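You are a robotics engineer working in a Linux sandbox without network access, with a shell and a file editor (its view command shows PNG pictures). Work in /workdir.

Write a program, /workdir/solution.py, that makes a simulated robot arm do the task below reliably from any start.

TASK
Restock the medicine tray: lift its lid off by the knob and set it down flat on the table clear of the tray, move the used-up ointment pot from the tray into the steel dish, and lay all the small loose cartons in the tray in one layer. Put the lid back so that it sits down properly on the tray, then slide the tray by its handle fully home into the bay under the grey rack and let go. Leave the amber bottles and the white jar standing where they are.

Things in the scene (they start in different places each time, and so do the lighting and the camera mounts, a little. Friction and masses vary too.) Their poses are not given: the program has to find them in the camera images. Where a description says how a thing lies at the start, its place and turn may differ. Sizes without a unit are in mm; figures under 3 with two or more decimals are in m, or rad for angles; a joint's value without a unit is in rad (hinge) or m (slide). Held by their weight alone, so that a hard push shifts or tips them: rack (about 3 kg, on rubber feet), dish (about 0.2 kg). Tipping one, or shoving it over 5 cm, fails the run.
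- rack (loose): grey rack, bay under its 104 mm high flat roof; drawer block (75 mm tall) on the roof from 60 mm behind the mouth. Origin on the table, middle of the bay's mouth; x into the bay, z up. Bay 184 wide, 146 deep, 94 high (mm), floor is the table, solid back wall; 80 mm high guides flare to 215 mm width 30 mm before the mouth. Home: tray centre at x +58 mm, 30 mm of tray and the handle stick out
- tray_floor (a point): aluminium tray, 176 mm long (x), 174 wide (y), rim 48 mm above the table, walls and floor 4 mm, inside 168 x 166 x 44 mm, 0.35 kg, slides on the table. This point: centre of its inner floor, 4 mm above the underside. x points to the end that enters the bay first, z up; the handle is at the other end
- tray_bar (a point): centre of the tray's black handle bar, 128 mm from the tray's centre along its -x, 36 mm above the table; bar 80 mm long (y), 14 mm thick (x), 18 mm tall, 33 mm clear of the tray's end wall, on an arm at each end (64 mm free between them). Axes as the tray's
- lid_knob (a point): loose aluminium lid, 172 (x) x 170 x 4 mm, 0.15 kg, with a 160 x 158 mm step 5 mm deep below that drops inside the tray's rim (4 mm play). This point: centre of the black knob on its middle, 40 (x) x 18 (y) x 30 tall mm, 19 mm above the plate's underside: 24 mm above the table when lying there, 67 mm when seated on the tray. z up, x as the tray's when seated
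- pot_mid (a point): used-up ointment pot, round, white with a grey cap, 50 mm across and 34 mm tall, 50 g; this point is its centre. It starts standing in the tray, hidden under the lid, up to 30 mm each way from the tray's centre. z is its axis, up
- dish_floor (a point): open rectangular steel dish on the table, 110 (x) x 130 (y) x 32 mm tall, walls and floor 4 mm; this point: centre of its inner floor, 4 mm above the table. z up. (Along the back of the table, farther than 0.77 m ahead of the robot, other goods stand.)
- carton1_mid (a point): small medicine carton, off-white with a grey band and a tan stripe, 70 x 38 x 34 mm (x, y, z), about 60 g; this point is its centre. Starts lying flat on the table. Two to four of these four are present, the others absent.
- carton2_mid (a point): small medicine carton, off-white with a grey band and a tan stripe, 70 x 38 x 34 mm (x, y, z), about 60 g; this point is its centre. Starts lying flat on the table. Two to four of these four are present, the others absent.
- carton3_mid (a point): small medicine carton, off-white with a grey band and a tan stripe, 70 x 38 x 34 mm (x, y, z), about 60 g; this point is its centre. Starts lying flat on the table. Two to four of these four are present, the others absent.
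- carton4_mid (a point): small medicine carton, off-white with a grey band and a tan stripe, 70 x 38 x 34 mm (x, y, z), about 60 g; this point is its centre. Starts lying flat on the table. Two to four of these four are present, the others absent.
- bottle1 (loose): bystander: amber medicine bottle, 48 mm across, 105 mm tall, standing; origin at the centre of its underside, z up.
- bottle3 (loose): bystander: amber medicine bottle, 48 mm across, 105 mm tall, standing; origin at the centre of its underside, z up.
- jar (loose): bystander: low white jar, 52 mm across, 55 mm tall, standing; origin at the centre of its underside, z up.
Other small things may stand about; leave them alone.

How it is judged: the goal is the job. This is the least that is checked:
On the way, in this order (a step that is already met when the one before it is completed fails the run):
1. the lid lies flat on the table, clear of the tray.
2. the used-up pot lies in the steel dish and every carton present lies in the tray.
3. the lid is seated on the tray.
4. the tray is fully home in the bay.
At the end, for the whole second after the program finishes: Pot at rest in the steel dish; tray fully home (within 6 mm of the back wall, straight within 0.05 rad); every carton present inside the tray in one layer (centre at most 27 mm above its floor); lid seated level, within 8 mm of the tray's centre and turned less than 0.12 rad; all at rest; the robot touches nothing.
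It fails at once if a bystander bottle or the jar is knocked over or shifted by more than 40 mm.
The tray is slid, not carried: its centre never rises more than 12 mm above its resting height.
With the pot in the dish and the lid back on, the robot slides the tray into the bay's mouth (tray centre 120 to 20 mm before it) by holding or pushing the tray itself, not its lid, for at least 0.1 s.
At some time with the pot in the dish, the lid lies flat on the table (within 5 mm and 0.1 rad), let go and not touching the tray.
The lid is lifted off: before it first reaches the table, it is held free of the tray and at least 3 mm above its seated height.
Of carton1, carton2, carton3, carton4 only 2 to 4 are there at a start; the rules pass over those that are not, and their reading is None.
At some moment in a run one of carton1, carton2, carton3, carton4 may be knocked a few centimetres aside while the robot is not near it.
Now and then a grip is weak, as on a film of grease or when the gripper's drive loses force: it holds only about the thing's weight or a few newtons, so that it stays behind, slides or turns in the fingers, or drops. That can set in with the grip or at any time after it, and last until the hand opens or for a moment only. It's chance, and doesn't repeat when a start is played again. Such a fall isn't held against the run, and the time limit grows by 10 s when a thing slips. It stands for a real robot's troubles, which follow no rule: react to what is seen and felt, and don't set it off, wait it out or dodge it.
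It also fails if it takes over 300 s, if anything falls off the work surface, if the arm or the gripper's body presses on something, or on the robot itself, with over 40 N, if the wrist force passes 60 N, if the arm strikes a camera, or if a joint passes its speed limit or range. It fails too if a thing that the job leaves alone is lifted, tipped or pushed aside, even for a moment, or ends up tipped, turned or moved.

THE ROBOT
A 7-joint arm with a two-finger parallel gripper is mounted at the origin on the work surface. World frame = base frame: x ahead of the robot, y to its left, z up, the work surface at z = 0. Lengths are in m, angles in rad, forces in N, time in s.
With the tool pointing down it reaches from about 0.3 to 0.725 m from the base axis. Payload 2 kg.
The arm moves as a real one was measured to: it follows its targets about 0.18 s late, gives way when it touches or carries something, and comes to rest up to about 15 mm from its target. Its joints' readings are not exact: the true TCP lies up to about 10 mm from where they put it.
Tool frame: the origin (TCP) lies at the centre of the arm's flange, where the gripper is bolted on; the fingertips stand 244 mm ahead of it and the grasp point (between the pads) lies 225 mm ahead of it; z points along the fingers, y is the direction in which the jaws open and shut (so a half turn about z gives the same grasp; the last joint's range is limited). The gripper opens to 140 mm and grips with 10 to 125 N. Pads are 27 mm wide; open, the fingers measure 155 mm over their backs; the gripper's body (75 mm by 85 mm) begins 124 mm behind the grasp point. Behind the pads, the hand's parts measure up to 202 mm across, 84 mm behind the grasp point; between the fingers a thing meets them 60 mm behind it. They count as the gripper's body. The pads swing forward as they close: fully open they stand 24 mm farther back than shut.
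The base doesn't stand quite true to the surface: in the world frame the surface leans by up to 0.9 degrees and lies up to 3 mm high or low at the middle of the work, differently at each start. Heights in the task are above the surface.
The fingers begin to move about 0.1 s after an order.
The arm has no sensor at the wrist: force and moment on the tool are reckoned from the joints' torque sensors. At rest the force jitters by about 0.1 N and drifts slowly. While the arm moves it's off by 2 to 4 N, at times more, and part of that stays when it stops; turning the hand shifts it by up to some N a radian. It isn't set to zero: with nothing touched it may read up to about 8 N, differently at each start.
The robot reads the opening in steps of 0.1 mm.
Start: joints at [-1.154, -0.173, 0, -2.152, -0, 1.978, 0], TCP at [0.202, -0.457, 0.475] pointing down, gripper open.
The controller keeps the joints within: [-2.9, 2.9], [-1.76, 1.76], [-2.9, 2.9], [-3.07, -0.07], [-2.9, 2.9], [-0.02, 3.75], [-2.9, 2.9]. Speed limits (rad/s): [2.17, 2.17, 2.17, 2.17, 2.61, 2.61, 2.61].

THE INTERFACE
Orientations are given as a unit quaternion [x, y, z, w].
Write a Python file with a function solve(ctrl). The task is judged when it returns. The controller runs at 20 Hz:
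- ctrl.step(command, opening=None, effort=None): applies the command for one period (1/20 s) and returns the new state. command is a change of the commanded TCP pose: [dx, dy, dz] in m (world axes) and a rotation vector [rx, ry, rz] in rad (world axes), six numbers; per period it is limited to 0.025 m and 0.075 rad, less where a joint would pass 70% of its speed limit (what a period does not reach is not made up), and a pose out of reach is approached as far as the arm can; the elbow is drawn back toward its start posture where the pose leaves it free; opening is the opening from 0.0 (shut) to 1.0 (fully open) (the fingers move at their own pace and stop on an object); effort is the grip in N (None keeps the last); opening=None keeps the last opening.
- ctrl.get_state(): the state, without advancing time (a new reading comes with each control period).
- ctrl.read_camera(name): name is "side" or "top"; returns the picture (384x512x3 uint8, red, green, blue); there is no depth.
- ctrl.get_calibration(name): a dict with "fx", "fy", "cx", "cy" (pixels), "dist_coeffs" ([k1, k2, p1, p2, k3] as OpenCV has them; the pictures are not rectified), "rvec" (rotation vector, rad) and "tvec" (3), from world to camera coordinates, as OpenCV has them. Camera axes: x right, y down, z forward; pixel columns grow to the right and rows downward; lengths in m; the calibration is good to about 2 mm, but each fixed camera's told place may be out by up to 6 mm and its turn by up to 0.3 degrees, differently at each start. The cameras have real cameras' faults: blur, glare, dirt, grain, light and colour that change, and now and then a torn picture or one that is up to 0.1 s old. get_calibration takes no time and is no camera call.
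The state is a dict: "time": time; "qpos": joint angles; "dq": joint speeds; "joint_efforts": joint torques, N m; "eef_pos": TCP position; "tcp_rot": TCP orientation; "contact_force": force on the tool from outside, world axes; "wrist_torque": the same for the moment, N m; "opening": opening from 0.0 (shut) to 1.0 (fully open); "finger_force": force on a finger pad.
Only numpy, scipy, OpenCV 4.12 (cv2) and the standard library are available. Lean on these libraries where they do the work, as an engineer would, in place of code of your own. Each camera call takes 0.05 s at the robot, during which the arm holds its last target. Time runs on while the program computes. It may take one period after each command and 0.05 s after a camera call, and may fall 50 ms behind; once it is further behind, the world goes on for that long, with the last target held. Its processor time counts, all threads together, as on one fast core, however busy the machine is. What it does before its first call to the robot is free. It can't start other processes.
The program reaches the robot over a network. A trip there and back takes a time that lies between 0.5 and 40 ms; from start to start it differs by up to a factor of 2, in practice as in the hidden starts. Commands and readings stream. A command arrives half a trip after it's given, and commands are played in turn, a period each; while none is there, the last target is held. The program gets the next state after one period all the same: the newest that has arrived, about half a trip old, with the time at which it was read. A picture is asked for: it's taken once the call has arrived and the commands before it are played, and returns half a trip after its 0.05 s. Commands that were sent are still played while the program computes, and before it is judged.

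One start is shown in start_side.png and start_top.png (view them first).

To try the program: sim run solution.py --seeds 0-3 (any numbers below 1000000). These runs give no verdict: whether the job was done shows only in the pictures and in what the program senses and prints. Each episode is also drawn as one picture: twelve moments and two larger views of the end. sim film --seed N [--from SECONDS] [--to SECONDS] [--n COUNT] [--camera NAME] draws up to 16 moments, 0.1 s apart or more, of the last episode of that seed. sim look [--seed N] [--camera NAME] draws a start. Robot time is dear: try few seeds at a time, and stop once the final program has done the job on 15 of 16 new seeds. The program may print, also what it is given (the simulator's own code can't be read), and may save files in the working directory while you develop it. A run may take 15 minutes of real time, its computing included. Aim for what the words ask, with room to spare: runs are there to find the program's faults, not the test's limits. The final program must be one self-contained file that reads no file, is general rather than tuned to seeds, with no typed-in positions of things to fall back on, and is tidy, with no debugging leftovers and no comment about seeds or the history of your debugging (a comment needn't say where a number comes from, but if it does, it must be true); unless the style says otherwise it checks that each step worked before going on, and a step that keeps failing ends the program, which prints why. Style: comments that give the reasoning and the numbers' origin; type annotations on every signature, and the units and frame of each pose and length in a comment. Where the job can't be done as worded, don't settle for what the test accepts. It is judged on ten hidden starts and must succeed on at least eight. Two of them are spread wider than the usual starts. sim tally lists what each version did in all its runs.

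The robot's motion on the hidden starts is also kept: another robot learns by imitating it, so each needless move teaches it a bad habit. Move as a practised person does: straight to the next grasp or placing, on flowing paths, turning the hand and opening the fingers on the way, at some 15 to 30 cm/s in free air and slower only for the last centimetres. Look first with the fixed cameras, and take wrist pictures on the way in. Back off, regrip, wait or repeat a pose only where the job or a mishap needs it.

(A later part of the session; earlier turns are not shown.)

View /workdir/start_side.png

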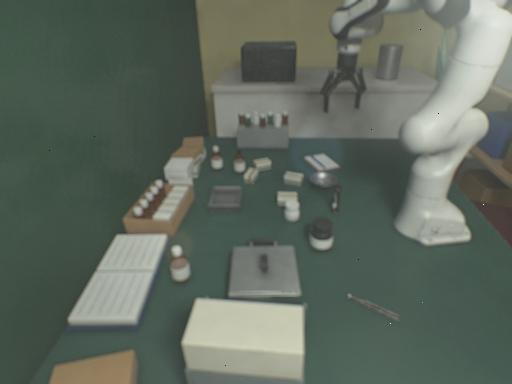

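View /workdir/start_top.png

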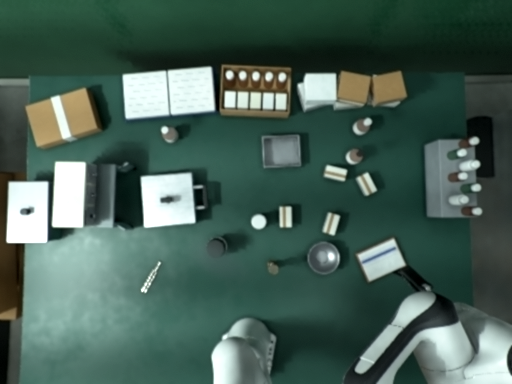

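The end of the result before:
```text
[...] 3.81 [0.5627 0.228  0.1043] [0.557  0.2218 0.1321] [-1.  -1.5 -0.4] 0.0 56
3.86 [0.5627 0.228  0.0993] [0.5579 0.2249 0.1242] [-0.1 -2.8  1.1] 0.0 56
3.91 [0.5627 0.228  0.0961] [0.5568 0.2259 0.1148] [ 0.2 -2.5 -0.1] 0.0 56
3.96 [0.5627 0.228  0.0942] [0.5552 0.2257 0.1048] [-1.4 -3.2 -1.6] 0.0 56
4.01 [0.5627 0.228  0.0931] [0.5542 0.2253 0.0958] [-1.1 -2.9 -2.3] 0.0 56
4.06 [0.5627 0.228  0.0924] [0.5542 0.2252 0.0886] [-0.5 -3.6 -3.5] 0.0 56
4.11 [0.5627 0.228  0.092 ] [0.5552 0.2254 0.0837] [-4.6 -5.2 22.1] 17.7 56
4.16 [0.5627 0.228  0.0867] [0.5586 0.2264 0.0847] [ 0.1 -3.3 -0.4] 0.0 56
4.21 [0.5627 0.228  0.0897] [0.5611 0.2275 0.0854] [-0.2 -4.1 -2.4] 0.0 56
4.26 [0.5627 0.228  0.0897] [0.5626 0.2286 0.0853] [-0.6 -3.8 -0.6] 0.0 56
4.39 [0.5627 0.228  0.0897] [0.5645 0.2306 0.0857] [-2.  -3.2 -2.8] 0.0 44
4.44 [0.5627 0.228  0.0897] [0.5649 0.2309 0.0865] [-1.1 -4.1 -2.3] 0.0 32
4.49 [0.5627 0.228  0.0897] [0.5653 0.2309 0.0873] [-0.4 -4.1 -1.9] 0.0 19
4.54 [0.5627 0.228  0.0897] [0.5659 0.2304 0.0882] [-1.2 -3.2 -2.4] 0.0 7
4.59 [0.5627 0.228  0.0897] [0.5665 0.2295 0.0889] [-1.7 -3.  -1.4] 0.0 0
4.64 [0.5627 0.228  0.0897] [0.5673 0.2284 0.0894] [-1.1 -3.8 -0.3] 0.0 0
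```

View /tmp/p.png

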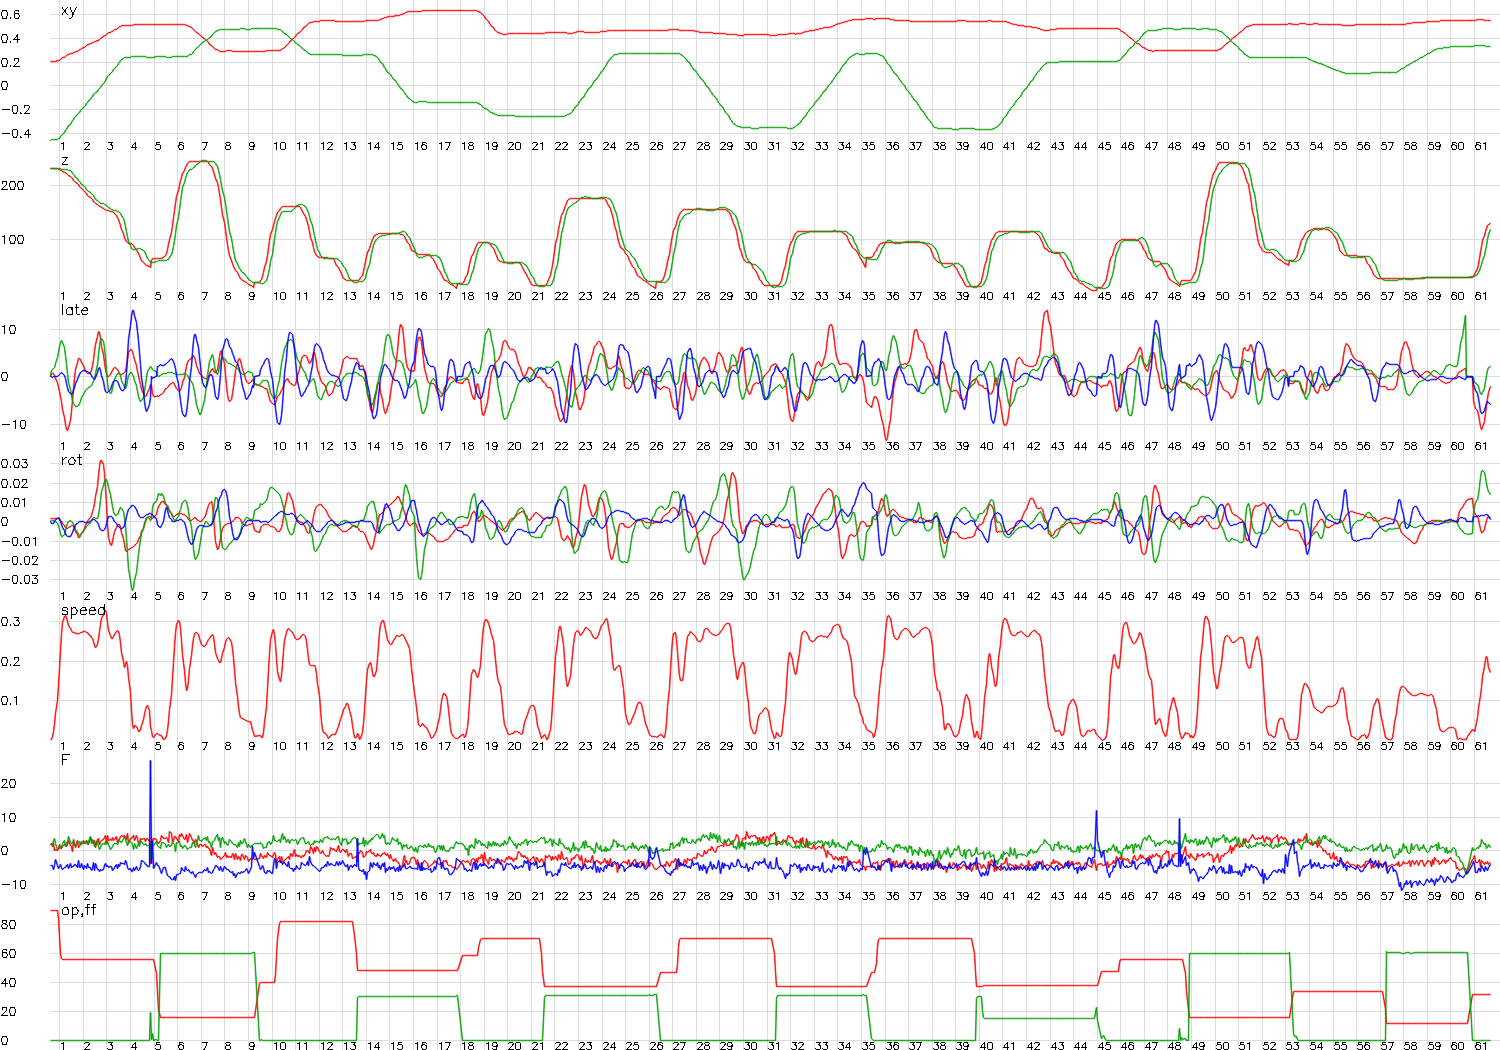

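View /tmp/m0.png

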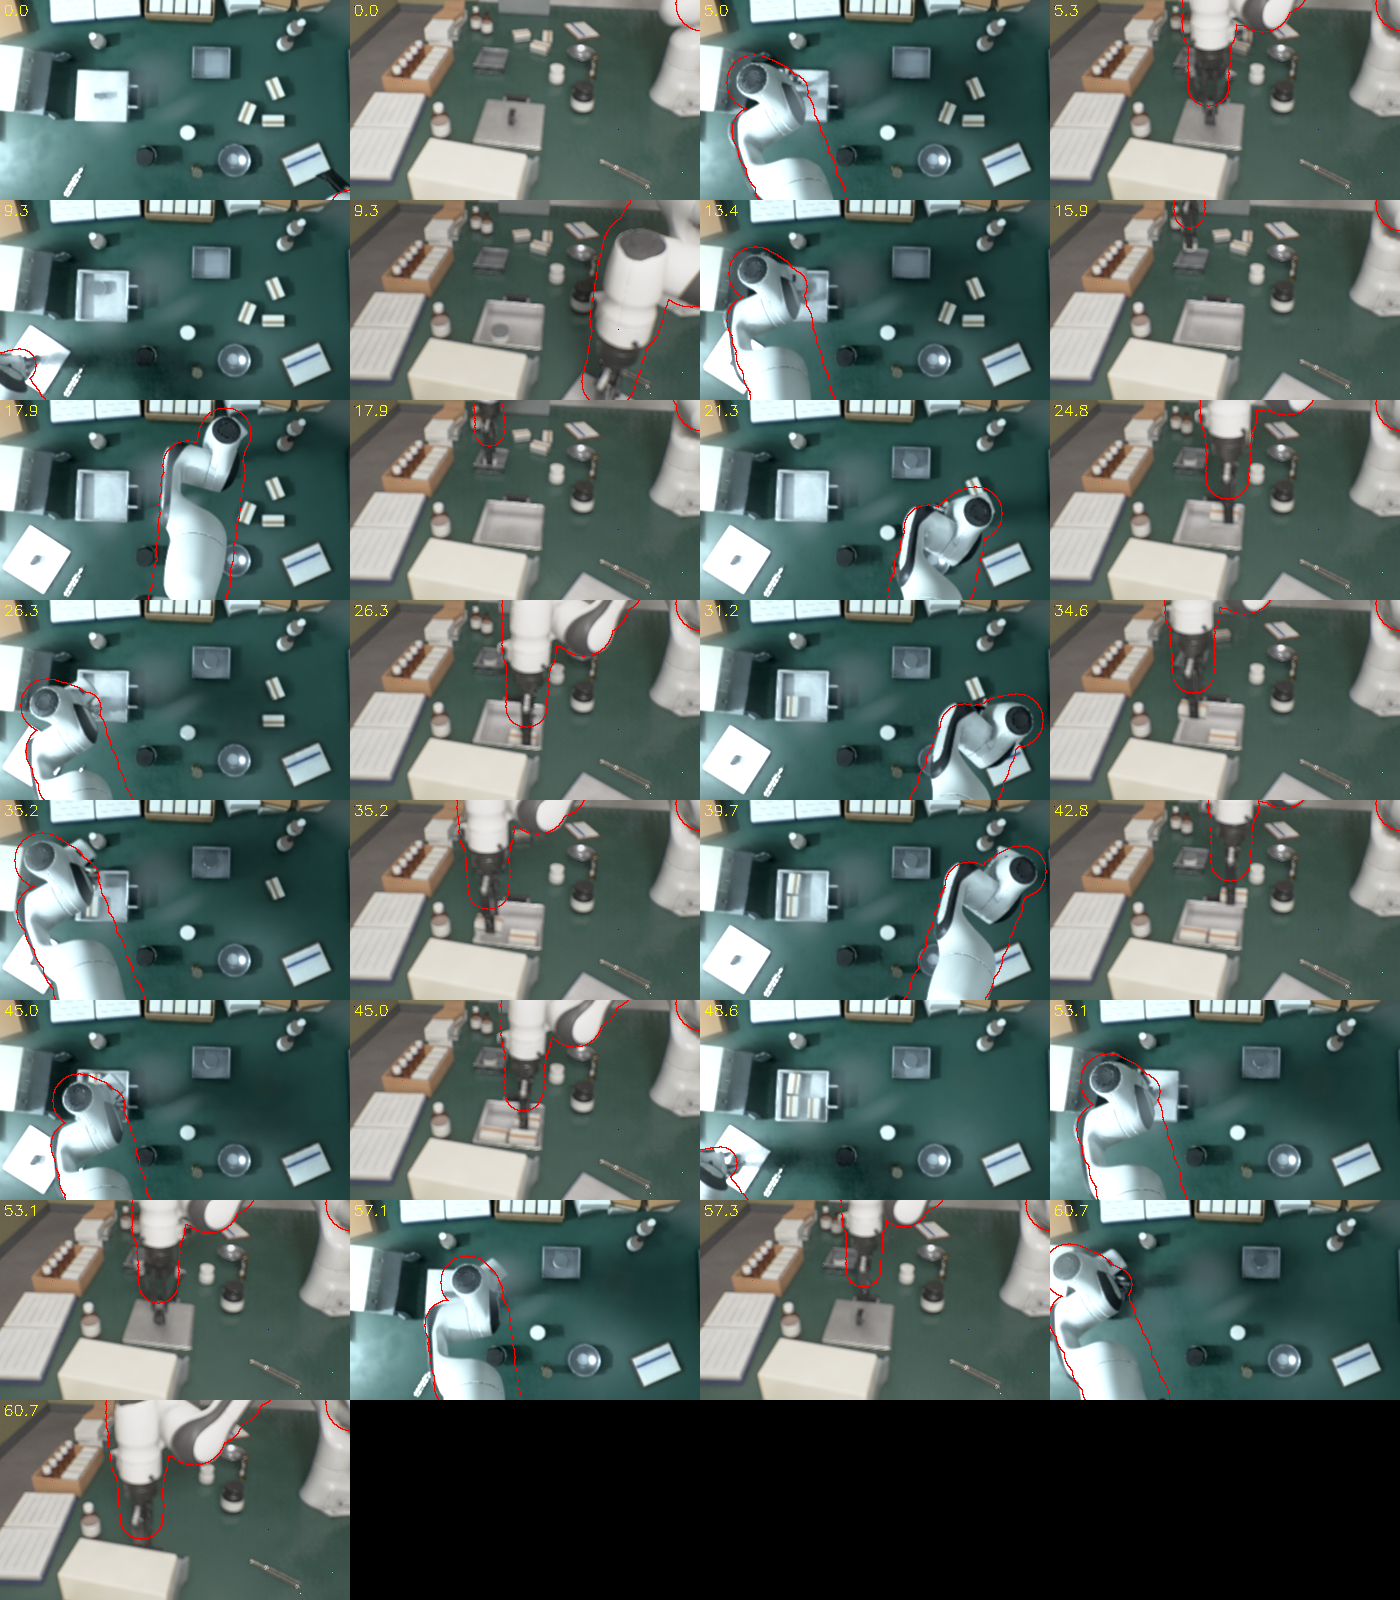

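```bash
cd /workdir; cp solution.py dev/old0.py; cat > dev/sysid.py <<'E'
import pickle,numpy as np
from old0 import *
from scipy.optimize import least_squares
np.set_printoptions(precision=4,suppress=True,linewidth=200)
Q0=np.array([-1.154,-.173,0,-2.152,0,1.978,0])
def jac(q):
    p,a=skeleton(q); return np.vstack([np.cross(a,p[-1]-p).T,a.T])
def ik(q,c,k):
    for i in range(4):
        J=jac(q); Ji=np.linalg.pinv(J); n=k*(Q0-q)/4; d=Ji@(c/4-J@n)+n
        J=jac(q+d/2); q=q+np.linalg.pinv(J)@(c/4-J@n)+n
    return q
if __name__=='__main__':
    runs=[]
    L=pickle.load(open('data/exp1.pkl','rb')); s0=L['pics'][0][0]; L=L['log']
    c=np.diff([np.r_[s0['eef_pos'],-1.154]]+[l[0] for l in L],axis=0); runs.append((np.insert(c,[3,3],0,1),[l[2] for l in L]))
    R=pickle.load(open('data/r0.pkl','rb')); S=[l[5] for l in R['log']]
    class C:
        c=[]
        def get_state(s): return R['pics'][0]['state']
        def step(s,c,*a): s.c.append(c); return S[len(s.c)-1]
    sent=[];prev=R['pics'][0]['state'];sp,sr=prev['eef_pos'],Rotation.from_quat(prev['tcp_rot']);ptrim=np.zeros(6)
    for tg,_,late,trim,rub,st in R['log']:
        err=(trim-ptrim)/.14; 
        if trim[2]==0: err[2]=0
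        p,a=skeleton(prev['qpos']); J=np.vstack([np.cross(a,tg[:3]-p).T,a.T]); ex=trim+.35*err+J@(STICTION*rub)
        r=Rotation.from_rotvec(ex[3:])*pointing_down(tg[3]); pp=tg[:3]+ex[:3]-r.apply([0,0,TOOL])
        sent.append(np.r_[pp-sp,(r*sr.inv()).as_rotvec()]); sp,sr,prev,ptrim=pp,r,st,trim
    runs.append((np.array(sent)[:1040],S[:1040]))
    for k in (0.02,.035,.05,.07,.1):
      for c,S in runs:
        q=np.array([s['qpos'] for s in S]); dq=np.array([s['dq'] for s in S]); t=np.array([s['time'] for s in S]); qd=[s0['qpos']]
        for x in c: qd.append(ik(qd[-1],x,k))
        qd=np.array(qd[1:]); dd=np.gradient(dq,t,axis=0); best=[]
        for j in range(7):
            r=[]
            for dl in (0,.025,.05,.075,.1):
                y=np.interp(t-dl,t,qd[:,j])-q[:,j]; m=np.abs(dq[:,j])>.015
                A=np.c_[dd[:,j],dq[:,j],np.sign(dq[:,j]),t*0+1]; x=np.linalg.lstsq(A[m],y[m])[0]; r.append(np.r_[np.std((A@x-y)[m]),dl,x])
            best.append(min(r,key=lambda a:a[0]))
        best=np.array(best); print(k,best[:,0])
        if k==.05: print(best[:,1:].T)
    pickle.dump(runs,open('data/id.pkl','wb'))
E
python3 dev/sysid.py
```

```text
0.02 [0.2989 0.0513 0.2872 0.011  0.1124 0.0183 0.0583]
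0.02 [0.1357 0.0375 0.1316 0.0135 0.1082 0.0158 0.0804]
0.035 [0.3067 0.0524 0.2946 0.011  0.114  0.0185 0.0589]
0.035 [0.144  0.0345 0.1459 0.0133 0.1074 0.0148 0.0787]
0.05 [0.3106 0.0529 0.2981 0.011  0.1148 0.0186 0.0594]
[[ 0.      0.      0.      0.1     0.1     0.1     0.1   ]
 [ 0.1027  0.0003  0.0139  0.0022 -0.0641  0.0133  0.0333]
 [ 0.846   0.1112 -1.1327  0.216  -0.6639  0.0983  0.1725]
 [-0.3039  0.0529 -0.0055  0.0138  0.067   0.0183  0.0007]
 [-0.3039  0.0185  0.5527 -0.0063 -0.0852 -0.0127 -0.0209]]
0.05 [0.1536 0.0335 0.1585 0.0133 0.108  0.0144 0.0784]
[[ 0.025   0.075   0.1     0.1     0.1     0.075   0.1   ]
 [ 0.0497 -0.0029 -0.0264  0.0037 -0.0495  0.011  -0.011 ]
 [ 0.4836  0.1617 -0.712   0.1879  0.0331  0.1133  0.044 ]
 [ 0.0123  0.0217  0.0608  0.0102  0.0429  0.0153  0.0176]
 [-0.4795  0.0074  0.4682 -0.0074 -0.0851 -0.0057  0.0261]]
0.07 [0.3134 0.0532 0.3005 0.011  0.1153 0.0186 0.06  ]
0.07 [0.164  0.0331 0.171  0.0132 0.1086 0.014  0.0784]
0.1 [0.3158 0.0535 0.3024 0.011  0.1157 0.0186 0.0605]
0.1 [0.1754 0.0334 0.1833 0.0131 0.1088 0.0137 0.0787]
```

```bash
cd /workdir; python3 - <<'E'
import pickle,numpy as np
np.set_printoptions(precision=3,suppress=True,linewidth=200)
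c,S=pickle.load(open('data/id.pkl','rb'))[0]
for s in S[170:260:6]: print(round(s['time'],2),s['qpos'],s['dq'])
E
sed -i 's/n=k\*(Q0-q)\/4/n=k*(Q0-q)*np.array([0,0,1,0,0,0,0])\/4/; s/for k in (0.02,.035,.05,.07,.1)/for k in (.03,.04,.05,.06,.075,.1)/' dev/sysid.py; python3 dev/sysid.py
```

```text
9.15 [-0.142 -0.001  0.291 -2.195 -0.006  2.191 -1.034] [ 0.347  0.225  0.146  0.221 -0.001  0.009 -0.112]
9.45 [-0.039  0.084  0.323 -2.106 -0.026  2.192 -1.066] [ 0.322  0.321  0.063  0.336 -0.122 -0.    -0.087]
9.75 [ 0.045  0.172  0.329 -2.011 -0.058  2.188 -1.091] [ 0.21   0.238  0.     0.269 -0.069 -0.047 -0.071]
10.05 [ 0.087  0.212  0.316 -1.964 -0.064  2.176 -1.106] [ 0.094  0.035 -0.105  0.053  0.002 -0.022 -0.045]
10.35 [ 0.113  0.213  0.283 -1.958 -0.064  2.173 -1.115] [ 0.094  0.001 -0.103  0.006 -0.    -0.001 -0.014]
10.81 [ 0.148  0.213  0.249 -1.956 -0.064  2.173 -1.118] [ 0.043  0.001 -0.044 -0.    -0.002  0.    -0.004]
11.11 [ 0.169  0.227  0.226 -1.956 -0.064  2.176 -1.118] [ 0.085  0.12  -0.088 -0.001 -0.     0.074 -0.001]
11.41 [ 0.193  0.268  0.201 -1.956 -0.064  2.209 -1.119] [ 0.069  0.085 -0.076 -0.    -0.     0.071 -0.006]
11.71 [ 0.212  0.273  0.181 -1.956 -0.064  2.215 -1.121] [ 0.061 -0.001 -0.063  0.     0.002  0.001 -0.004]
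12.16 [ 0.236  0.273  0.156 -1.956 -0.064  2.216 -1.123] [ 0.026 -0.001 -0.025 -0.     0.001  0.    -0.002]
12.46 [ 0.244  0.272  0.147 -1.956 -0.064  2.216 -1.124] [ 0.037 -0.029 -0.042 -0.001 -0.001 -0.001 -0.008]
12.76 [ 0.256  0.25   0.134 -1.952 -0.061  2.206 -1.128] [ 0.04  -0.086 -0.041  0.029  0.024 -0.088 -0.015]
13.06 [ 0.269  0.239  0.122 -1.95  -0.056  2.195 -1.131] [ 0.039 -0.001 -0.042  0.     0.009 -0.005 -0.008]
13.36 [ 0.279  0.239  0.11  -1.95  -0.052  2.194 -1.133] [ 0.035  0.001 -0.036 -0.001  0.01  -0.001 -0.008]
13.82 [ 0.291  0.239  0.098 -1.95  -0.047  2.194 -1.135] [ 0.041 -0.001 -0.039 -0.003  0.051 -0.004  0.001]
0.03 [0.0112 0.013  0.0104 0.0106 0.0063 0.0089 0.0091]
0.03 [0.0432 0.0161 0.0424 0.0127 0.017  0.0107 0.0131]
0.04 [0.007  0.0127 0.0052 0.0106 0.0049 0.0089 0.0057]
0.04 [0.0137 0.0151 0.0151 0.0126 0.0079 0.0103 0.0077]
0.05 [0.0152 0.0126 0.0136 0.0106 0.0066 0.0089 0.0043]
[[ 0.05    0.1     0.1     0.1     0.      0.075   0.05  ]
 [ 0.0005  0.013   0.0172  0.0025  0.0209  0.0093  0.0049]
 [ 0.0977  0.1461  0.2313  0.2103  0.1721  0.1183  0.165 ]
 [ 0.0255  0.0136  0.0002  0.0149  0.0153  0.0201  0.026 ]
 [ 0.0255 -0.0091 -0.0483 -0.0082  0.0101  0.0012 -0.0116]]
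0.05 [0.0259 0.015  0.0295 0.0126 0.0096 0.0102 0.0074]
[[ 0.      0.1     0.1     0.1     0.1     0.1     0.075 ]
 [-0.0081  0.0106  0.0223  0.0035  0.0073  0.0056  0.0026]
 [ 0.0738  0.158   0.0334  0.1845  0.1058  0.0973  0.125 ]
 [ 0.0477  0.0073  0.0324  0.0111  0.0206  0.0173  0.03  ]
 [ 0.0203 -0.0096 -0.0202 -0.0096  0.006   0.0029 -0.0092]]
0.06 [0.0219 0.0125 0.0201 0.0106 0.008  0.0088 0.0043]
0.06 [0.0423 0.0153 0.0484 0.0126 0.0151 0.0101 0.0098]
0.075 [0.0293 0.0125 0.0273 0.0106 0.0095 0.0088 0.0054]
0.075 [0.0602 0.0157 0.0709 0.0126 0.0223 0.01   0.0138]
0.1 [0.0375 0.0124 0.0352 0.0105 0.0107 0.0088 0.0073]
0.1 [0.0784 0.0165 0.0968 0.0126 0.0306 0.01   0.0191]
```

```bash
cd /workdir; cat > dev/id2.py <<'E'
from sysid import *
from plot import plot
runs=pickle.load(open('data/id.pkl','rb')); D=[]
for c,S in runs:
    q=np.array([s['qpos'] for s in S]); t=np.array([s['time'] for s in S]); qd=[q[0]]
    for x in c: qd.append(ik(qd[-1],x,.042))
    D.append((t,np.array(qd),q))
def sim(P,t,qd,q0):  # P (...,7) x5: delay, M, D, fric, bias
    dl,M,Dm,F,B=P; h=.01; T=np.arange(t[0]-.05,t[-1]+h,h); tt=np.ravel(np.c_[t-.0499,t]); qq=np.stack([qd[:-1],qd[1:]],1).reshape(-1,7)
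    U=np.stack([np.interp(T[:,None]-dl[:,j],tt,qq[:,j]) for j in range(7)],-1)
    q=q0+0*M; v=0*M; out=[]
    for u in U:
        out.append(q); w=v+h*(u-q-B)/M; v=np.sign(w)*np.maximum(np.abs(w)-h*F/M,0)/(1+h*Dm/M); q=q+h*v
    return np.array(out)[np.round((t-T[0])/h).astype(int)]
rng=np.random.default_rng(0); mu=np.array([.06,.01,.15,.012,0])[:,None]+np.zeros(7); sd=np.array([.04,.006,.05,.007,.003])[:,None]+np.zeros(7)
C=[np.diag(sd[:,j]**2) for j in range(7)]
for it in range(22):
    P=np.stack([rng.multivariate_normal(mu[:,j],C[j],200).T for j in range(7)],-1); P[1:4]=np.abs(P[1:4])+1e-4
    E=sum(np.minimum(np.abs(sim(P,t,qd,q[0])-q[:,None]),.015).mean(0) for t,qd,q in D)/2
    for j in range(7):
        b=P[:,np.argsort(E[:,j])[:30],j]; mu[:,j]=b.mean(1); C[j]=np.cov(b)*1.6
print(mu,E.min(0)); np.save('data/plant.npy',mu)
t,qd,q=D[1]; o=sim(mu[:,None],t,qd,q[0])[:,0]; n=500
plot(t[:n],[(str(j),np.c_[np.interp(t-.2,t,qd[1:,j])-q[:,j],np.interp(t-.2,t,qd[1:,j])-o[:,j]][:n]) for j in range(7)],'/tmp/p.png',H=120)
E
python3 dev/id2.py
```

View /tmp/p.png

```text
[[ 0.0323  0.0318  0.2281 -0.0042  0.0915  0.0632 -0.0436]
 [ 0.0042  0.0201  0.0087  0.0212  0.0063  0.0112  0.0261]
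 [ 0.1173  0.2125  0.1172  0.2585  0.1396  0.1294  0.2466]
 [ 0.021   0.025   0.016   0.019   0.0194  0.0218  0.0308]
 [ 0.0088 -0.0091 -0.0095  0.0006  0.0082  0.0035 -0.0065]] [0.0074 0.008  0.0088 0.0072 0.0043 0.0062 0.0047]
```

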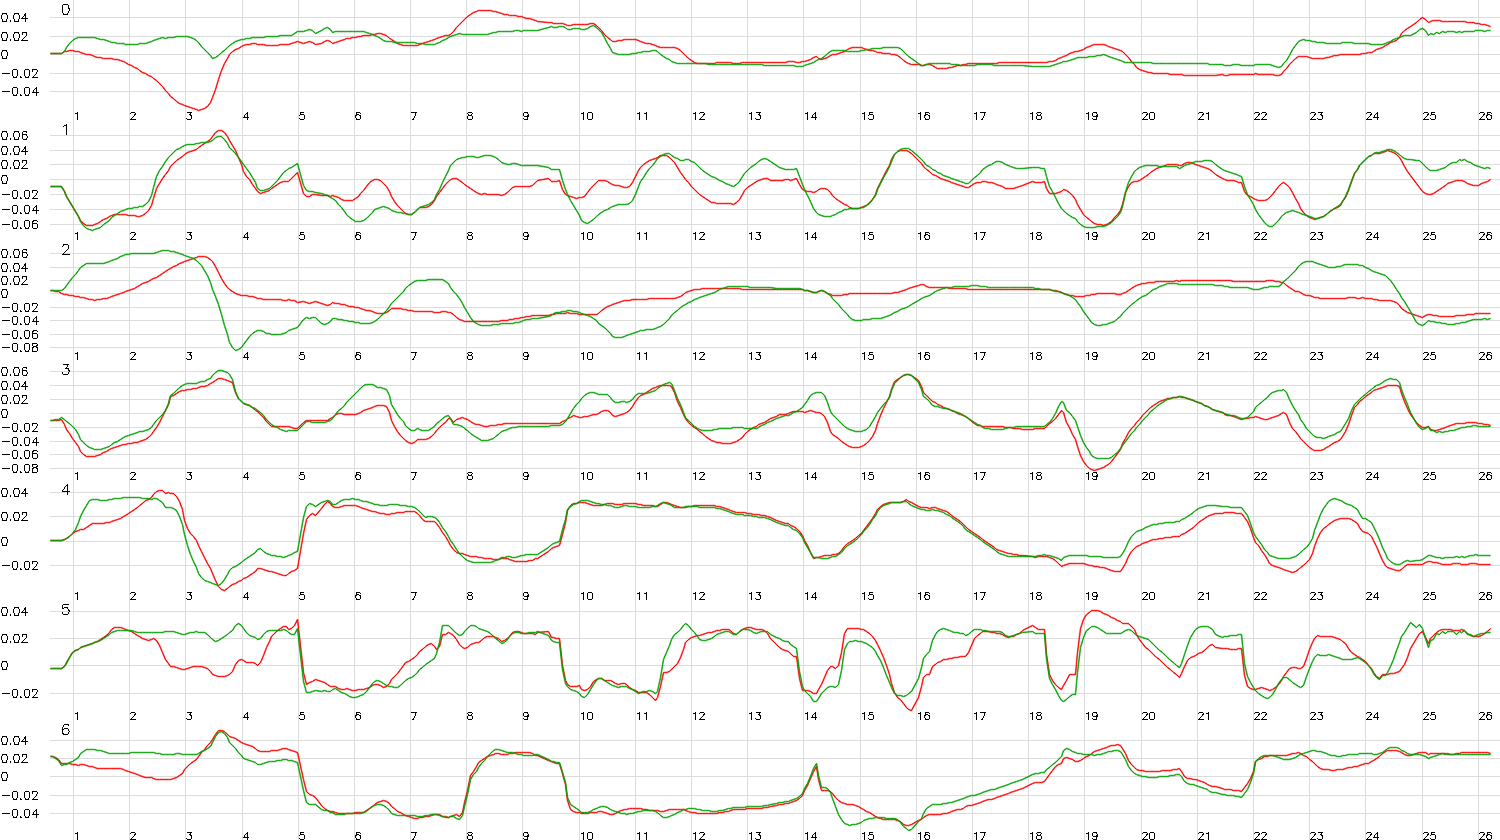

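```bash
cd /workdir; cat > dev/id3.py <<'E'
from sysid import *
runs=pickle.load(open('data/id.pkl','rb'))
Kq=np.array([40,30,50,25,35,25,10.]);Kx=np.array([750.]*3+[15]*3)
for c,S in runs:
    g=lambda k:np.array([s[k] for s in S]); t,q,dq=g('time'),g('qpos'),g('dq'); J=np.array([jac(x) for x in q]); JT=J.transpose(0,2,1)
    p=S[0]['eef_pos']+np.cumsum(c[:,:3],0); r=[Rotation.from_quat(S[0]['tcp_rot'])]
    for x in c: r.append(Rotation.from_rotvec(x[3:])*r[-1])
    r=Rotation.concatenate(r[1:]); e0=np.c_[p-g('eef_pos'),(r*Rotation.from_quat(g('tcp_rot')).inv()).as_rotvec()]
    dd=np.gradient(dq,t,axis=0); v=np.einsum('nij,nj->ni',J,dq); a=np.gradient(v,t,axis=0); W=np.array([1,1,1,.25,.25,.25])
    m=(np.abs(dq).max(1)>.08)&(ndimage.maximum_filter1d(np.gradient(t),5)<.06)&(t<(21 if len(t)<600 else 99))
    for sc in (.5,1,1.6):
      for dl in (0,.5,1,1.5):
        e=e0-min(dl,1)*c-max(dl-1,0)*np.roll(c,1,0)
        G=J@np.linalg.inv(JT*Kx*sc@J+np.diag(Kq)); T=np.array([1,1,1,0,0,0])
        f=lambda w:np.einsum('nij,nj->ni',G@JT,w)[...,None]
        A=np.concatenate([G*np.tanh(dq/.01)[:,None],G*dq[:,None],G*dd[:,None],f(v*T),f(v*(1-T)),f(a*T),np.eye(6)+0*G[...,:6]],2)
        A=(A*W[:,None])[m].reshape(-1,30); y=(e*W)[m].ravel(); w=y*0+1
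        for i in range(5): x=np.linalg.lstsq(A*w[:,None],y*w)[0]; w=1/np.sqrt(1+((A@x-y)/.002)**2)
        print(sc,dl,np.abs(A@x-y).reshape(-1,6).mean(0)*1e3)
        if dl in(0,.5) and sc<1.5: print('   ',x[:7].round(2),x[7:14].round(1),x[14:21].round(2),x[21:24].round(1),x[24:])
E
python3 dev/id3.py
```

```text
0.5 0 [1.2572 1.3986 1.0865 1.4205 1.2182 1.1933]
    [0.75 1.24 0.69 1.3  0.99 0.4  0.42] [11.4  7.7 15.5  8.2  4.2  4.   2.3] [ 1.33  1.22 -0.02  0.41  0.46  0.43  0.26] [56.8  1.4  8.1] [-0.0027 -0.0008  0.0001  0.0037 -0.0024  0.0059]
0.5 0.5 [1.1121 1.2166 0.9064 1.3773 1.1547 1.0623]
    [0.73 1.22 0.69 1.29 0.96 0.4  0.41] [ 9.4  7.1 12.8  7.6  4.   3.6  2.1] [ 0.79  1.05 -0.29  0.26  0.38  0.36  0.18] [50.3  1.2  7.1] [-0.0026 -0.0008  0.0002  0.0035 -0.0023  0.0058]
0.5 1 [0.9839 1.0522 0.7557 1.346  1.0953 0.9685]
0.5 1.5 [0.9079 0.9527 0.678  1.3222 1.0519 0.9511]
1 0 [1.325  1.3427 1.1131 1.5165 1.5014 1.2735]
    [1.33 1.68 1.28 1.77 1.1  0.36 0.58] [7.3 8.1 5.5 8.9 5.8 4.4 2.4] [ 1.94  1.54 -0.43  0.4   0.35  0.49  0.38] [133.8   3.   15.9] [-0.0026 -0.001   0.0002  0.0034 -0.002   0.0053]
1 0.5 [1.1937 1.1513 0.9371 1.4512 1.4617 1.0612]
    [1.29 1.68 1.27 1.77 1.08 0.36 0.57] [5.3 7.5 3.2 8.2 5.2 3.9 2.1] [ 1.07  1.34 -0.9   0.21  0.28  0.42  0.26] [118.6   2.6  13.9] [-0.0025 -0.001   0.0002  0.0031 -0.002   0.0052]
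1 1 [1.0776 0.979  0.792  1.4067 1.4261 0.8996]
1 1.5 [1.0069 0.8729 0.6989 1.3824 1.4022 0.8364]
1.6 0 [1.4661 1.3303 1.1985 1.6513 1.8606 1.3867]
1.6 0.5 [1.3255 1.1369 1.0164 1.5672 1.8587 1.1429]
1.6 1 [1.1979 0.9651 0.8608 1.5052 1.8731 0.924 ]
1.6 1.5 [1.1145 0.871  0.7629 1.472  1.8854 0.8343]
0.5 0 [1.8323 1.8098 2.5364 1.6515 1.2325 1.3729]
    [0.67 1.47 0.76 1.04 0.93 0.35 0.41] [13.   7.5 14.   8.6  6.2  4.1  2.1] [0.77 1.06 1.25 0.47 0.37 0.46 0.19] [52.1  1.4  7.7] [-0.0036 -0.001   0.0012  0.0033 -0.0054  0.0044]
0.5 0.5 [1.4828 1.3988 2.0096 1.5206 1.1122 1.2194]
    [0.67 1.39 0.66 1.08 0.92 0.37 0.41] [10.9  7.1 12.   7.9  5.5  3.6  1.9] [0.42 0.92 0.61 0.3  0.28 0.37 0.13] [45.4  1.3  6.8] [-0.0033 -0.0009  0.0013  0.0031 -0.0051  0.0044]
0.5 1 [1.2076 1.0744 1.6134 1.4256 1.0381 1.1505]
0.5 1.5 [1.0699 0.9416 1.4542 1.3726 0.9979 1.1202]
1 0 [1.8506 1.8062 2.5914 1.7073 1.5895 1.4084]
    [0.51 2.   0.28 1.44 1.08 0.29 0.54] [13.7  8.3 16.1  9.5  5.8  4.3  2.3] [0.6  1.3  1.21 0.44 0.4  0.43 0.23] [120.1   2.9  15.6] [-0.0034 -0.0008  0.001   0.0044 -0.005   0.0044]
1 0.5 [1.4916 1.3936 2.0323 1.5702 1.5212 1.2081]
    [0.66 1.9  0.28 1.51 1.07 0.32 0.54] [10.9  8.  13.5  8.7  5.1  3.6  2. ] [0.08 1.12 0.3  0.23 0.3  0.34 0.17] [104.8   2.6  13.7] [-0.0031 -0.0007  0.0011  0.0042 -0.0046  0.0044]
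1 1 [1.2075 1.0888 1.6016 1.4567 1.4756 1.0647]
1 1.5 [1.0581 0.9611 1.4272 1.3887 1.4469 0.9809]
1.6 0 [1.9209 1.8207 2.66   1.8283 1.954  1.4854]
1.6 0.5 [1.5546 1.4196 2.0803 1.7067 1.9401 1.266 ]
1.6 1 [1.2707 1.1236 1.6319 1.6068 1.9489 1.0902]
1.6 1.5 [1.1228 0.9943 1.4498 1.5483 1.9372 0.977 ]
```

```bash
cd /workdir; cat > dev/id4.py <<'E'
from sysid import *
from scipy.optimize import lsq_linear
runs=pickle.load(open('data/id.pkl','rb')); Z=[]
for c,S in runs:
    g=lambda k:np.array([s[k] for s in S]); t,q,dq=g('time'),g('qpos'),g('dq'); J=np.array([jac(x) for x in q])
    p=S[0]['eef_pos']+np.cumsum(c[:,:3],0); r=[Rotation.from_quat(S[0]['tcp_rot'])]
    for x in c: r.append(Rotation.from_rotvec(x[3:])*r[-1])
    r=Rotation.concatenate(r[1:]); e0=np.c_[p-g('eef_pos'),(r*Rotation.from_quat(g('tcp_rot')).inv()).as_rotvec()]
    dd=np.gradient(dq,t,axis=0); v=np.einsum('nij,nj->ni',J,dq); a=np.gradient(v,t,axis=0)
    m=(np.abs(dq).max(1)>.08)&(ndimage.maximum_filter1d(np.gradient(t),5)<.06)&(t<(21 if len(t)<600 else 99))
    Z.append([z[m] for z in(e0,c,np.roll(c,1,0),np.roll(c,2,0),J,dq,dd,v,a)])
e0,c,c1,c2,J,dq,dd,v,a=[np.concatenate(z) for z in zip(*Z)]; JT=J.transpose(0,2,1); W=np.array([1,1,1,.25,.25,.25]);T=np.array([1,1,1,0,0,0])
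Kq=np.array([40,30,50,25,35,25,10.]);out=[]
for kx,kr,dl in product((300,400,500),(4,8,15),(1.5,2,2.5)):
    e=e0-c-np.clip(dl-1,0,1)*c1-max(dl-2,0)*c2; G=J@np.linalg.inv(JT*np.repeat([kx,kr],3)@J+np.diag(Kq))
    f=lambda w:np.einsum('nij,nj->ni',G@JT,w)[...,None]
    A=np.concatenate([G*np.tanh(dq/.01)[:,None],G*dq[:,None],G*dd[:,None],f(v*T),f(v*(1-T)),f(a*T),np.eye(6)+0*G[...,:6]],2)
    A=(A*W[:,None]).reshape(-1,30); y=(e*W).ravel(); w=y*0+1
    for i in range(4): x=lsq_linear(A*w[:,None],y*w,([0.02]*24+[-1]*6,np.inf),method='bvls').x; w=1/np.sqrt(1+((A@x-y)/.002)**2)
    out.append((np.abs(A@x-y).mean()*1e3,kx,kr,dl,x))
out.sort(key=lambda o:o[0])
for o in out[:5]: x=o[4]; print(o[:4],x[:7].round(2),x[7:14].round(1),x[14:21].round(2),x[21:24].round(1),x[24:])
pickle.dump(out[0],open('data/plant.pkl','wb'))
E
python3 dev/id4.py
```

```text
(np.float64(1.1264062454461314), 400, 15, 1.5) [0.72 1.21 0.72 1.22 1.05 0.48 0.53] [6.  6.4 5.9 6.2 3.7 2.4 1.5] [0.02 0.65 0.02 0.02 0.09 0.18 0.04] [35.6  2.   5.1] [-0.0029 -0.0006  0.001   0.0028 -0.0039  0.0046]
(np.float64(1.14167226119166), 500, 15, 1.5) [0.79 1.36 0.68 1.36 1.06 0.44 0.54] [5.4 6.5 5.7 6.4 3.7 2.5 1.5] [0.02 0.71 0.02 0.02 0.09 0.18 0.04] [47.7  1.9  6.1] [-0.0028 -0.0006  0.001   0.0029 -0.0039  0.0047]
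(np.float64(1.1484188294949818), 300, 15, 1.5) [0.66 1.05 0.74 1.06 1.05 0.51 0.53] [6.5 6.3 6.1 5.9 3.7 2.4 1.5] [0.02 0.58 0.02 0.02 0.1  0.19 0.04] [23.8  2.   4. ] [-0.0029 -0.0007  0.0011  0.0026 -0.0039  0.0044]
(np.float64(1.1567234835703506), 400, 15, 2) [0.69 1.12 0.63 1.21 1.05 0.48 0.53] [4.  5.9 4.  5.5 2.9 1.9 1.3] [0.02 0.5  0.02 0.02 0.02 0.09 0.02] [28.3  1.6  3.7] [-0.0028 -0.0005  0.001   0.0026 -0.0037  0.0046]
(np.float64(1.1658578726831537), 300, 8, 1.5) [0.59 1.06 0.58 1.07 0.93 0.43 0.41] [6.6 6.1 6.7 6.1 3.9 2.5 1.4] [0.02 0.58 0.02 0.02 0.11 0.19 0.03] [24.9  1.   3.9] [-0.0029 -0.0007  0.001   0.0026 -0.004   0.0048]
```

```bash
cd /workdir; PYTHONPATH=dev python3 - <<'E'
from ed import sub
sub('dev/p2.py',
('# By how much friction','\n\nclass Mishap'),'''# The arm acts as if springs and dampers at its flange (x, y, z, then turns) and in its joints
# pulled it to its target against dry friction. SI units; this matches logged moves to about 1 mm.
FLANGE_SPRING, FLANGE_DAMPER, FLANGE_MASS = np.repeat([(400, 15), (35, 2), (5, 0)], 3, axis=1)
JOINT_SPRING = np.array([40, 30, 50, 25, 35, 25, 10])
JOINT_DAMPER = np.array([6.0, 6.4, 5.9, 6.2, 3.7, 2.4, 1.5])
JOINT_FRICTION = np.array([0.7, 1.2, 0.7, 1.2, 1.0, 0.5, 0.5])
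ELBOW_RETURN = 0.84  # 1/s: the controller draws the third joint back to zero
DELAY = 0.075  # s, from a command to its effect
TUNE = [2.5, 0.3, 2.0, 0.02, 0.45]
''',
("        # The arm runs about 0.2 s late.","        rotation = Rotation.from_rotvec(extra"),'''        smooth = self.history[-1][1:] + TUNE[4] * (target - self.history[-1][1:])
        twist = np.insert(smooth - self.history[-1][1:], 3, (0, 0)) / PERIOD
        past = np.array(self.history)
        due = np.array([np.interp(self.state["time"] - DELAY, past[:, 0], column) for column in past.T[1:]])
        turn = pointing_down(due[3]) * Rotation.from_quat(self.state["tcp_rot"]).inv()
        self.lateness = np.append(due[:3] - self.pose()[:3], turn.as_rotvec())
        error = self.lateness - np.append(self.pressing * (self.pressing @ self.lateness[:3]), (0, 0, 0))
        error[:3] += np.cross(error[3:], (0, 0, TOOL))  # from the fingertips to the flange
        most = np.repeat((0.02, 0.06), 3)
        self.trim = np.clip(self.trim + TUNE[0] * PERIOD * error, -most, most)

        # The command leads by as much as the springs must stretch to overcome friction and damping.
        points, axes = skeleton(self.state["qpos"])
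        jacobian = np.vstack([np.cross(axes, points[-1] - points).T, axes.T])
        inverse = np.linalg.pinv(jacobian)
        rates = inverse @ twist - (np.eye(7) - inverse @ jacobian)[2] * ELBOW_RETURN * self.state["qpos"][2]
        self.rubbing += 0.6 * (np.tanh((rates + TUNE[2] * inverse @ error) / TUNE[3]) - self.rubbing)
        torques = (JOINT_DAMPER * rates + JOINT_FRICTION * self.rubbing
                   + jacobian.T @ (FLANGE_DAMPER * twist + FLANGE_MASS * (twist - self.twist) / PERIOD))
        stiffness = jacobian.T * FLANGE_SPRING @ jacobian + np.diag(JOINT_SPRING)
        extra = self.trim + TUNE[1] * error + jacobian @ np.linalg.solve(stiffness, torques)

''',
"pointing_down(target[3])\n","pointing_down(smooth[3])\n",
"target[:3] + extra[:3] - rotation.apply((0, 0, TOOL))","smooth[:3] + extra[:3] + (0, 0, TOOL)",
'''        self.target = target
        self.history.append(np.append(self.state["time"], target))''','''        self.target, self.twist = target, twist
        self.history.append(np.append(self.state["time"], smooth))''',
"        self.rubbing = np.zeros(7)","        self.twist = np.zeros(6)  # wanted speed and turn rate\n        self.rubbing = np.zeros(7)")
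E
cat > dev/fake.py <<'E'
import numpy as np, pickle
from sysid import jac, ik, Q0, skeleton, Rotation
x=pickle.load(open('data/plant.pkl','rb'))[4]
class Fake:
    def __init__(s,seed):
        r=np.random.default_rng(seed); s.F=x[:7]*r.uniform(.75,1.25,7); s.D=x[7:14]*r.uniform(.9,1.1,7); s.q=Q0.copy(); s.v=np.zeros(7); s.qd=[Q0.copy()]*5; s.t=0; s.dl=1.5+.5*(seed%2)
    def get_state(s):
        p,a=skeleton(s.q); R=Rotation.identity()
        for tw,q in zip((0,-1,1,1,-1,1,1),s.q): R=R*Rotation.from_euler('XZ',(tw*np.pi/2,q))
        return dict(time=s.t,qpos=s.q,dq=s.v,eef_pos=p[-1],tcp_rot=R.as_quat(),contact_force=np.zeros(3),opening=1,finger_force=0)
    def step(s,c,*a):
        s.qd=s.qd[1:]+[ik(s.qd[-1],np.array(c),.042)]; J=jac(s.q); Q=np.array(s.qd)
        K=J.T*np.repeat([400,15],3)@J+np.diag([40,30,50,25,35,25,10]); D=J.T*np.repeat([35.6,2],3)@J+np.diag(s.D); M=J.T*np.repeat([5.1,0],3)@J+np.diag(x[14:21]+.03)
        h=.0125; A=M+h*D
        for i in range(4):
            u=3+(i+.5)/4-s.dl; k=int(u); qd=Q[k]+(Q[k+1]-Q[k])*(u-k); b=M@s.v+h*(K@(qd-s.q)+J[0]*1.5); v=s.v.copy()
            for _ in range(12):
                for j in range(7):
                    r=b[j]-A[j]@v+A[j,j]*v[j]; v[j]=np.sign(r)*max(abs(r)-h*s.F[j],0)/A[j,j]
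            s.v=v; s.q=s.q+h*v
        s.t+=.05; return s.get_state()
E
cat > dev/tune.py <<'E'
import sys; sys.path.insert(0,'.')
import solution as S, numpy as np
from fake import Fake
from multiprocessing import Pool
def run(T):
    S.TUNE[:]=T; A=[];B=[];C=[];Z=[]
    for seed in range(2):
        arm=S.Arm(Fake(seed))
        for g in ([.55,.23,.05,-1.57],[.29,.48,.01,-.5],[.54,.26,.01,-.7],[.62,-.14,.01,0],[.44,-.25,.01,-.4],[.48,.27,.01,0],[.43,-.35,.01,-1.5],[.56,.27,.01,0]):
            g=np.array(g); arm.follow(S.timed(S.arch(arm.target,g+S.UP*.055,.11),.08))
            e=[]
            for i in range(14): arm.step(arm.target-S.UP*.055/14); e.append(S.apart(arm.pose(),g)); Z.append(abs(arm.lateness[2]))
            A.append(max(e[3:]));B.append(e[-1])
            for i in range(10): arm.step()
            C.append(S.apart(arm.pose(),g))
    return T,np.round(np.array([np.mean(A),max(A),np.mean(B),max(B),np.mean(C),max(C),max(Z)])*1e3,1)
if __name__=='__main__':
    for r in Pool(4).map(run,[[ki,kp,kf,w,.45] for ki in (2,3.5) for kp in(.3,.8) for kf,w in((0,.02),(1,.02),(2.5,.02),(1,.008))]): print(*r)
E
cat dev/p1.py dev/p2.py dev/p3.py > solution.py; OMP_NUM_THREADS=1 python3 dev/tune.py
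```

```bash
cd /workdir; cat > dev/z.py <<'E'
import pickle,sys
from p1 import *
ims=[]
for a in sys.argv[1:]:
    s,n,t=a.split(':'); d=pickle.load(open(f'data/r{s}.pkl','rb')); p=min((p for p in d['pics'] if p['name'][0]==n),key=lambda p:abs(p['state']['time']-float(t)))
    c=Camera(d['cal'][p['name']]).project([[*p['tray'][:2],.05]])[0]
    ims.append(cv2.putText(cv2.resize(cv2.getRectSubPix(p['rgb'][...,::-1].copy(),(90,90),tuple(c)),None,fx=4,fy=4,interpolation=cv2.INTER_CUBIC),a,(3,15),0,.5,(0,0,255)))
while len(ims)%4: ims.append(ims[0]*0)
cv2.imwrite('/tmp/m0.png',np.vstack([np.hstack(ims[i:i+4]) for i in range(0,len(ims),4)]))
E
python3 dev/z.py 0:t:9.3 0:t:31 0:t:39.7 0:t:48.6 0:s:9.3 0:s:24.8 0:s:34.6 0:s:42.8
```

View /tmp/m0.png

```text
[2, 0.3, 0, 0.02, 0.45] [4.9 8.1 1.8 4.1 1.4 4.  7. ]
[2, 0.3, 1, 0.02, 0.45] [4.7 7.7 1.6 3.2 1.3 3.6 6.8]
[2, 0.3, 2.5, 0.02, 0.45] [4.5 7.3 1.2 2.6 1.2 3.2 6.5]
[2, 0.3, 1, 0.008, 0.45] [4.8 7.6 1.5 2.7 1.7 3.1 6.6]
[2, 0.8, 0, 0.02, 0.45] [ 5.4 11.1  2.8  7.5  3.4  4.7  8.9]
[2, 0.8, 1, 0.02, 0.45] [ 5.2 10.5  2.8  7.5  2.7  3.8 10.5]
[2, 0.8, 2.5, 0.02, 0.45] [ 5.1 10.5  2.6  7.3  2.   3.6 11.6]
[2, 0.8, 1, 0.008, 0.45] [ 5.3 10.6  2.7  7.6  2.1  3.7 11.6]
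[3.5, 0.3, 0, 0.02, 0.45] [ 5.7 10.   3.3  5.3  2.5  6.4 10.4]
[3.5, 0.3, 1, 0.02, 0.45] [5.5 8.8 2.9 4.4 2.4 5.7 9.4]
[3.5, 0.3, 2.5, 0.02, 0.45] [ 5.2  8.   2.4  4.1  1.9  4.4 10.2]
[3.5, 0.3, 1, 0.008, 0.45] [5.5 8.6 2.9 3.9 2.6 5.7 9.2]
[3.5, 0.8, 0, 0.02, 0.45] [ 8.7 18.8  5.  14.2  6.  15.1 13.5]
[3.5, 0.8, 1, 0.02, 0.45] [ 8.4 18.8  5.1 14.1  5.7 15.2 13.5]
[3.5, 0.8, 2.5, 0.02, 0.45] [ 8.1 17.4  5.2 13.9  5.3 13.2 14.8]
[3.5, 0.8, 1, 0.008, 0.45] [ 8.2 17.8  5.  12.9  5.2 13.7 14.3]
```

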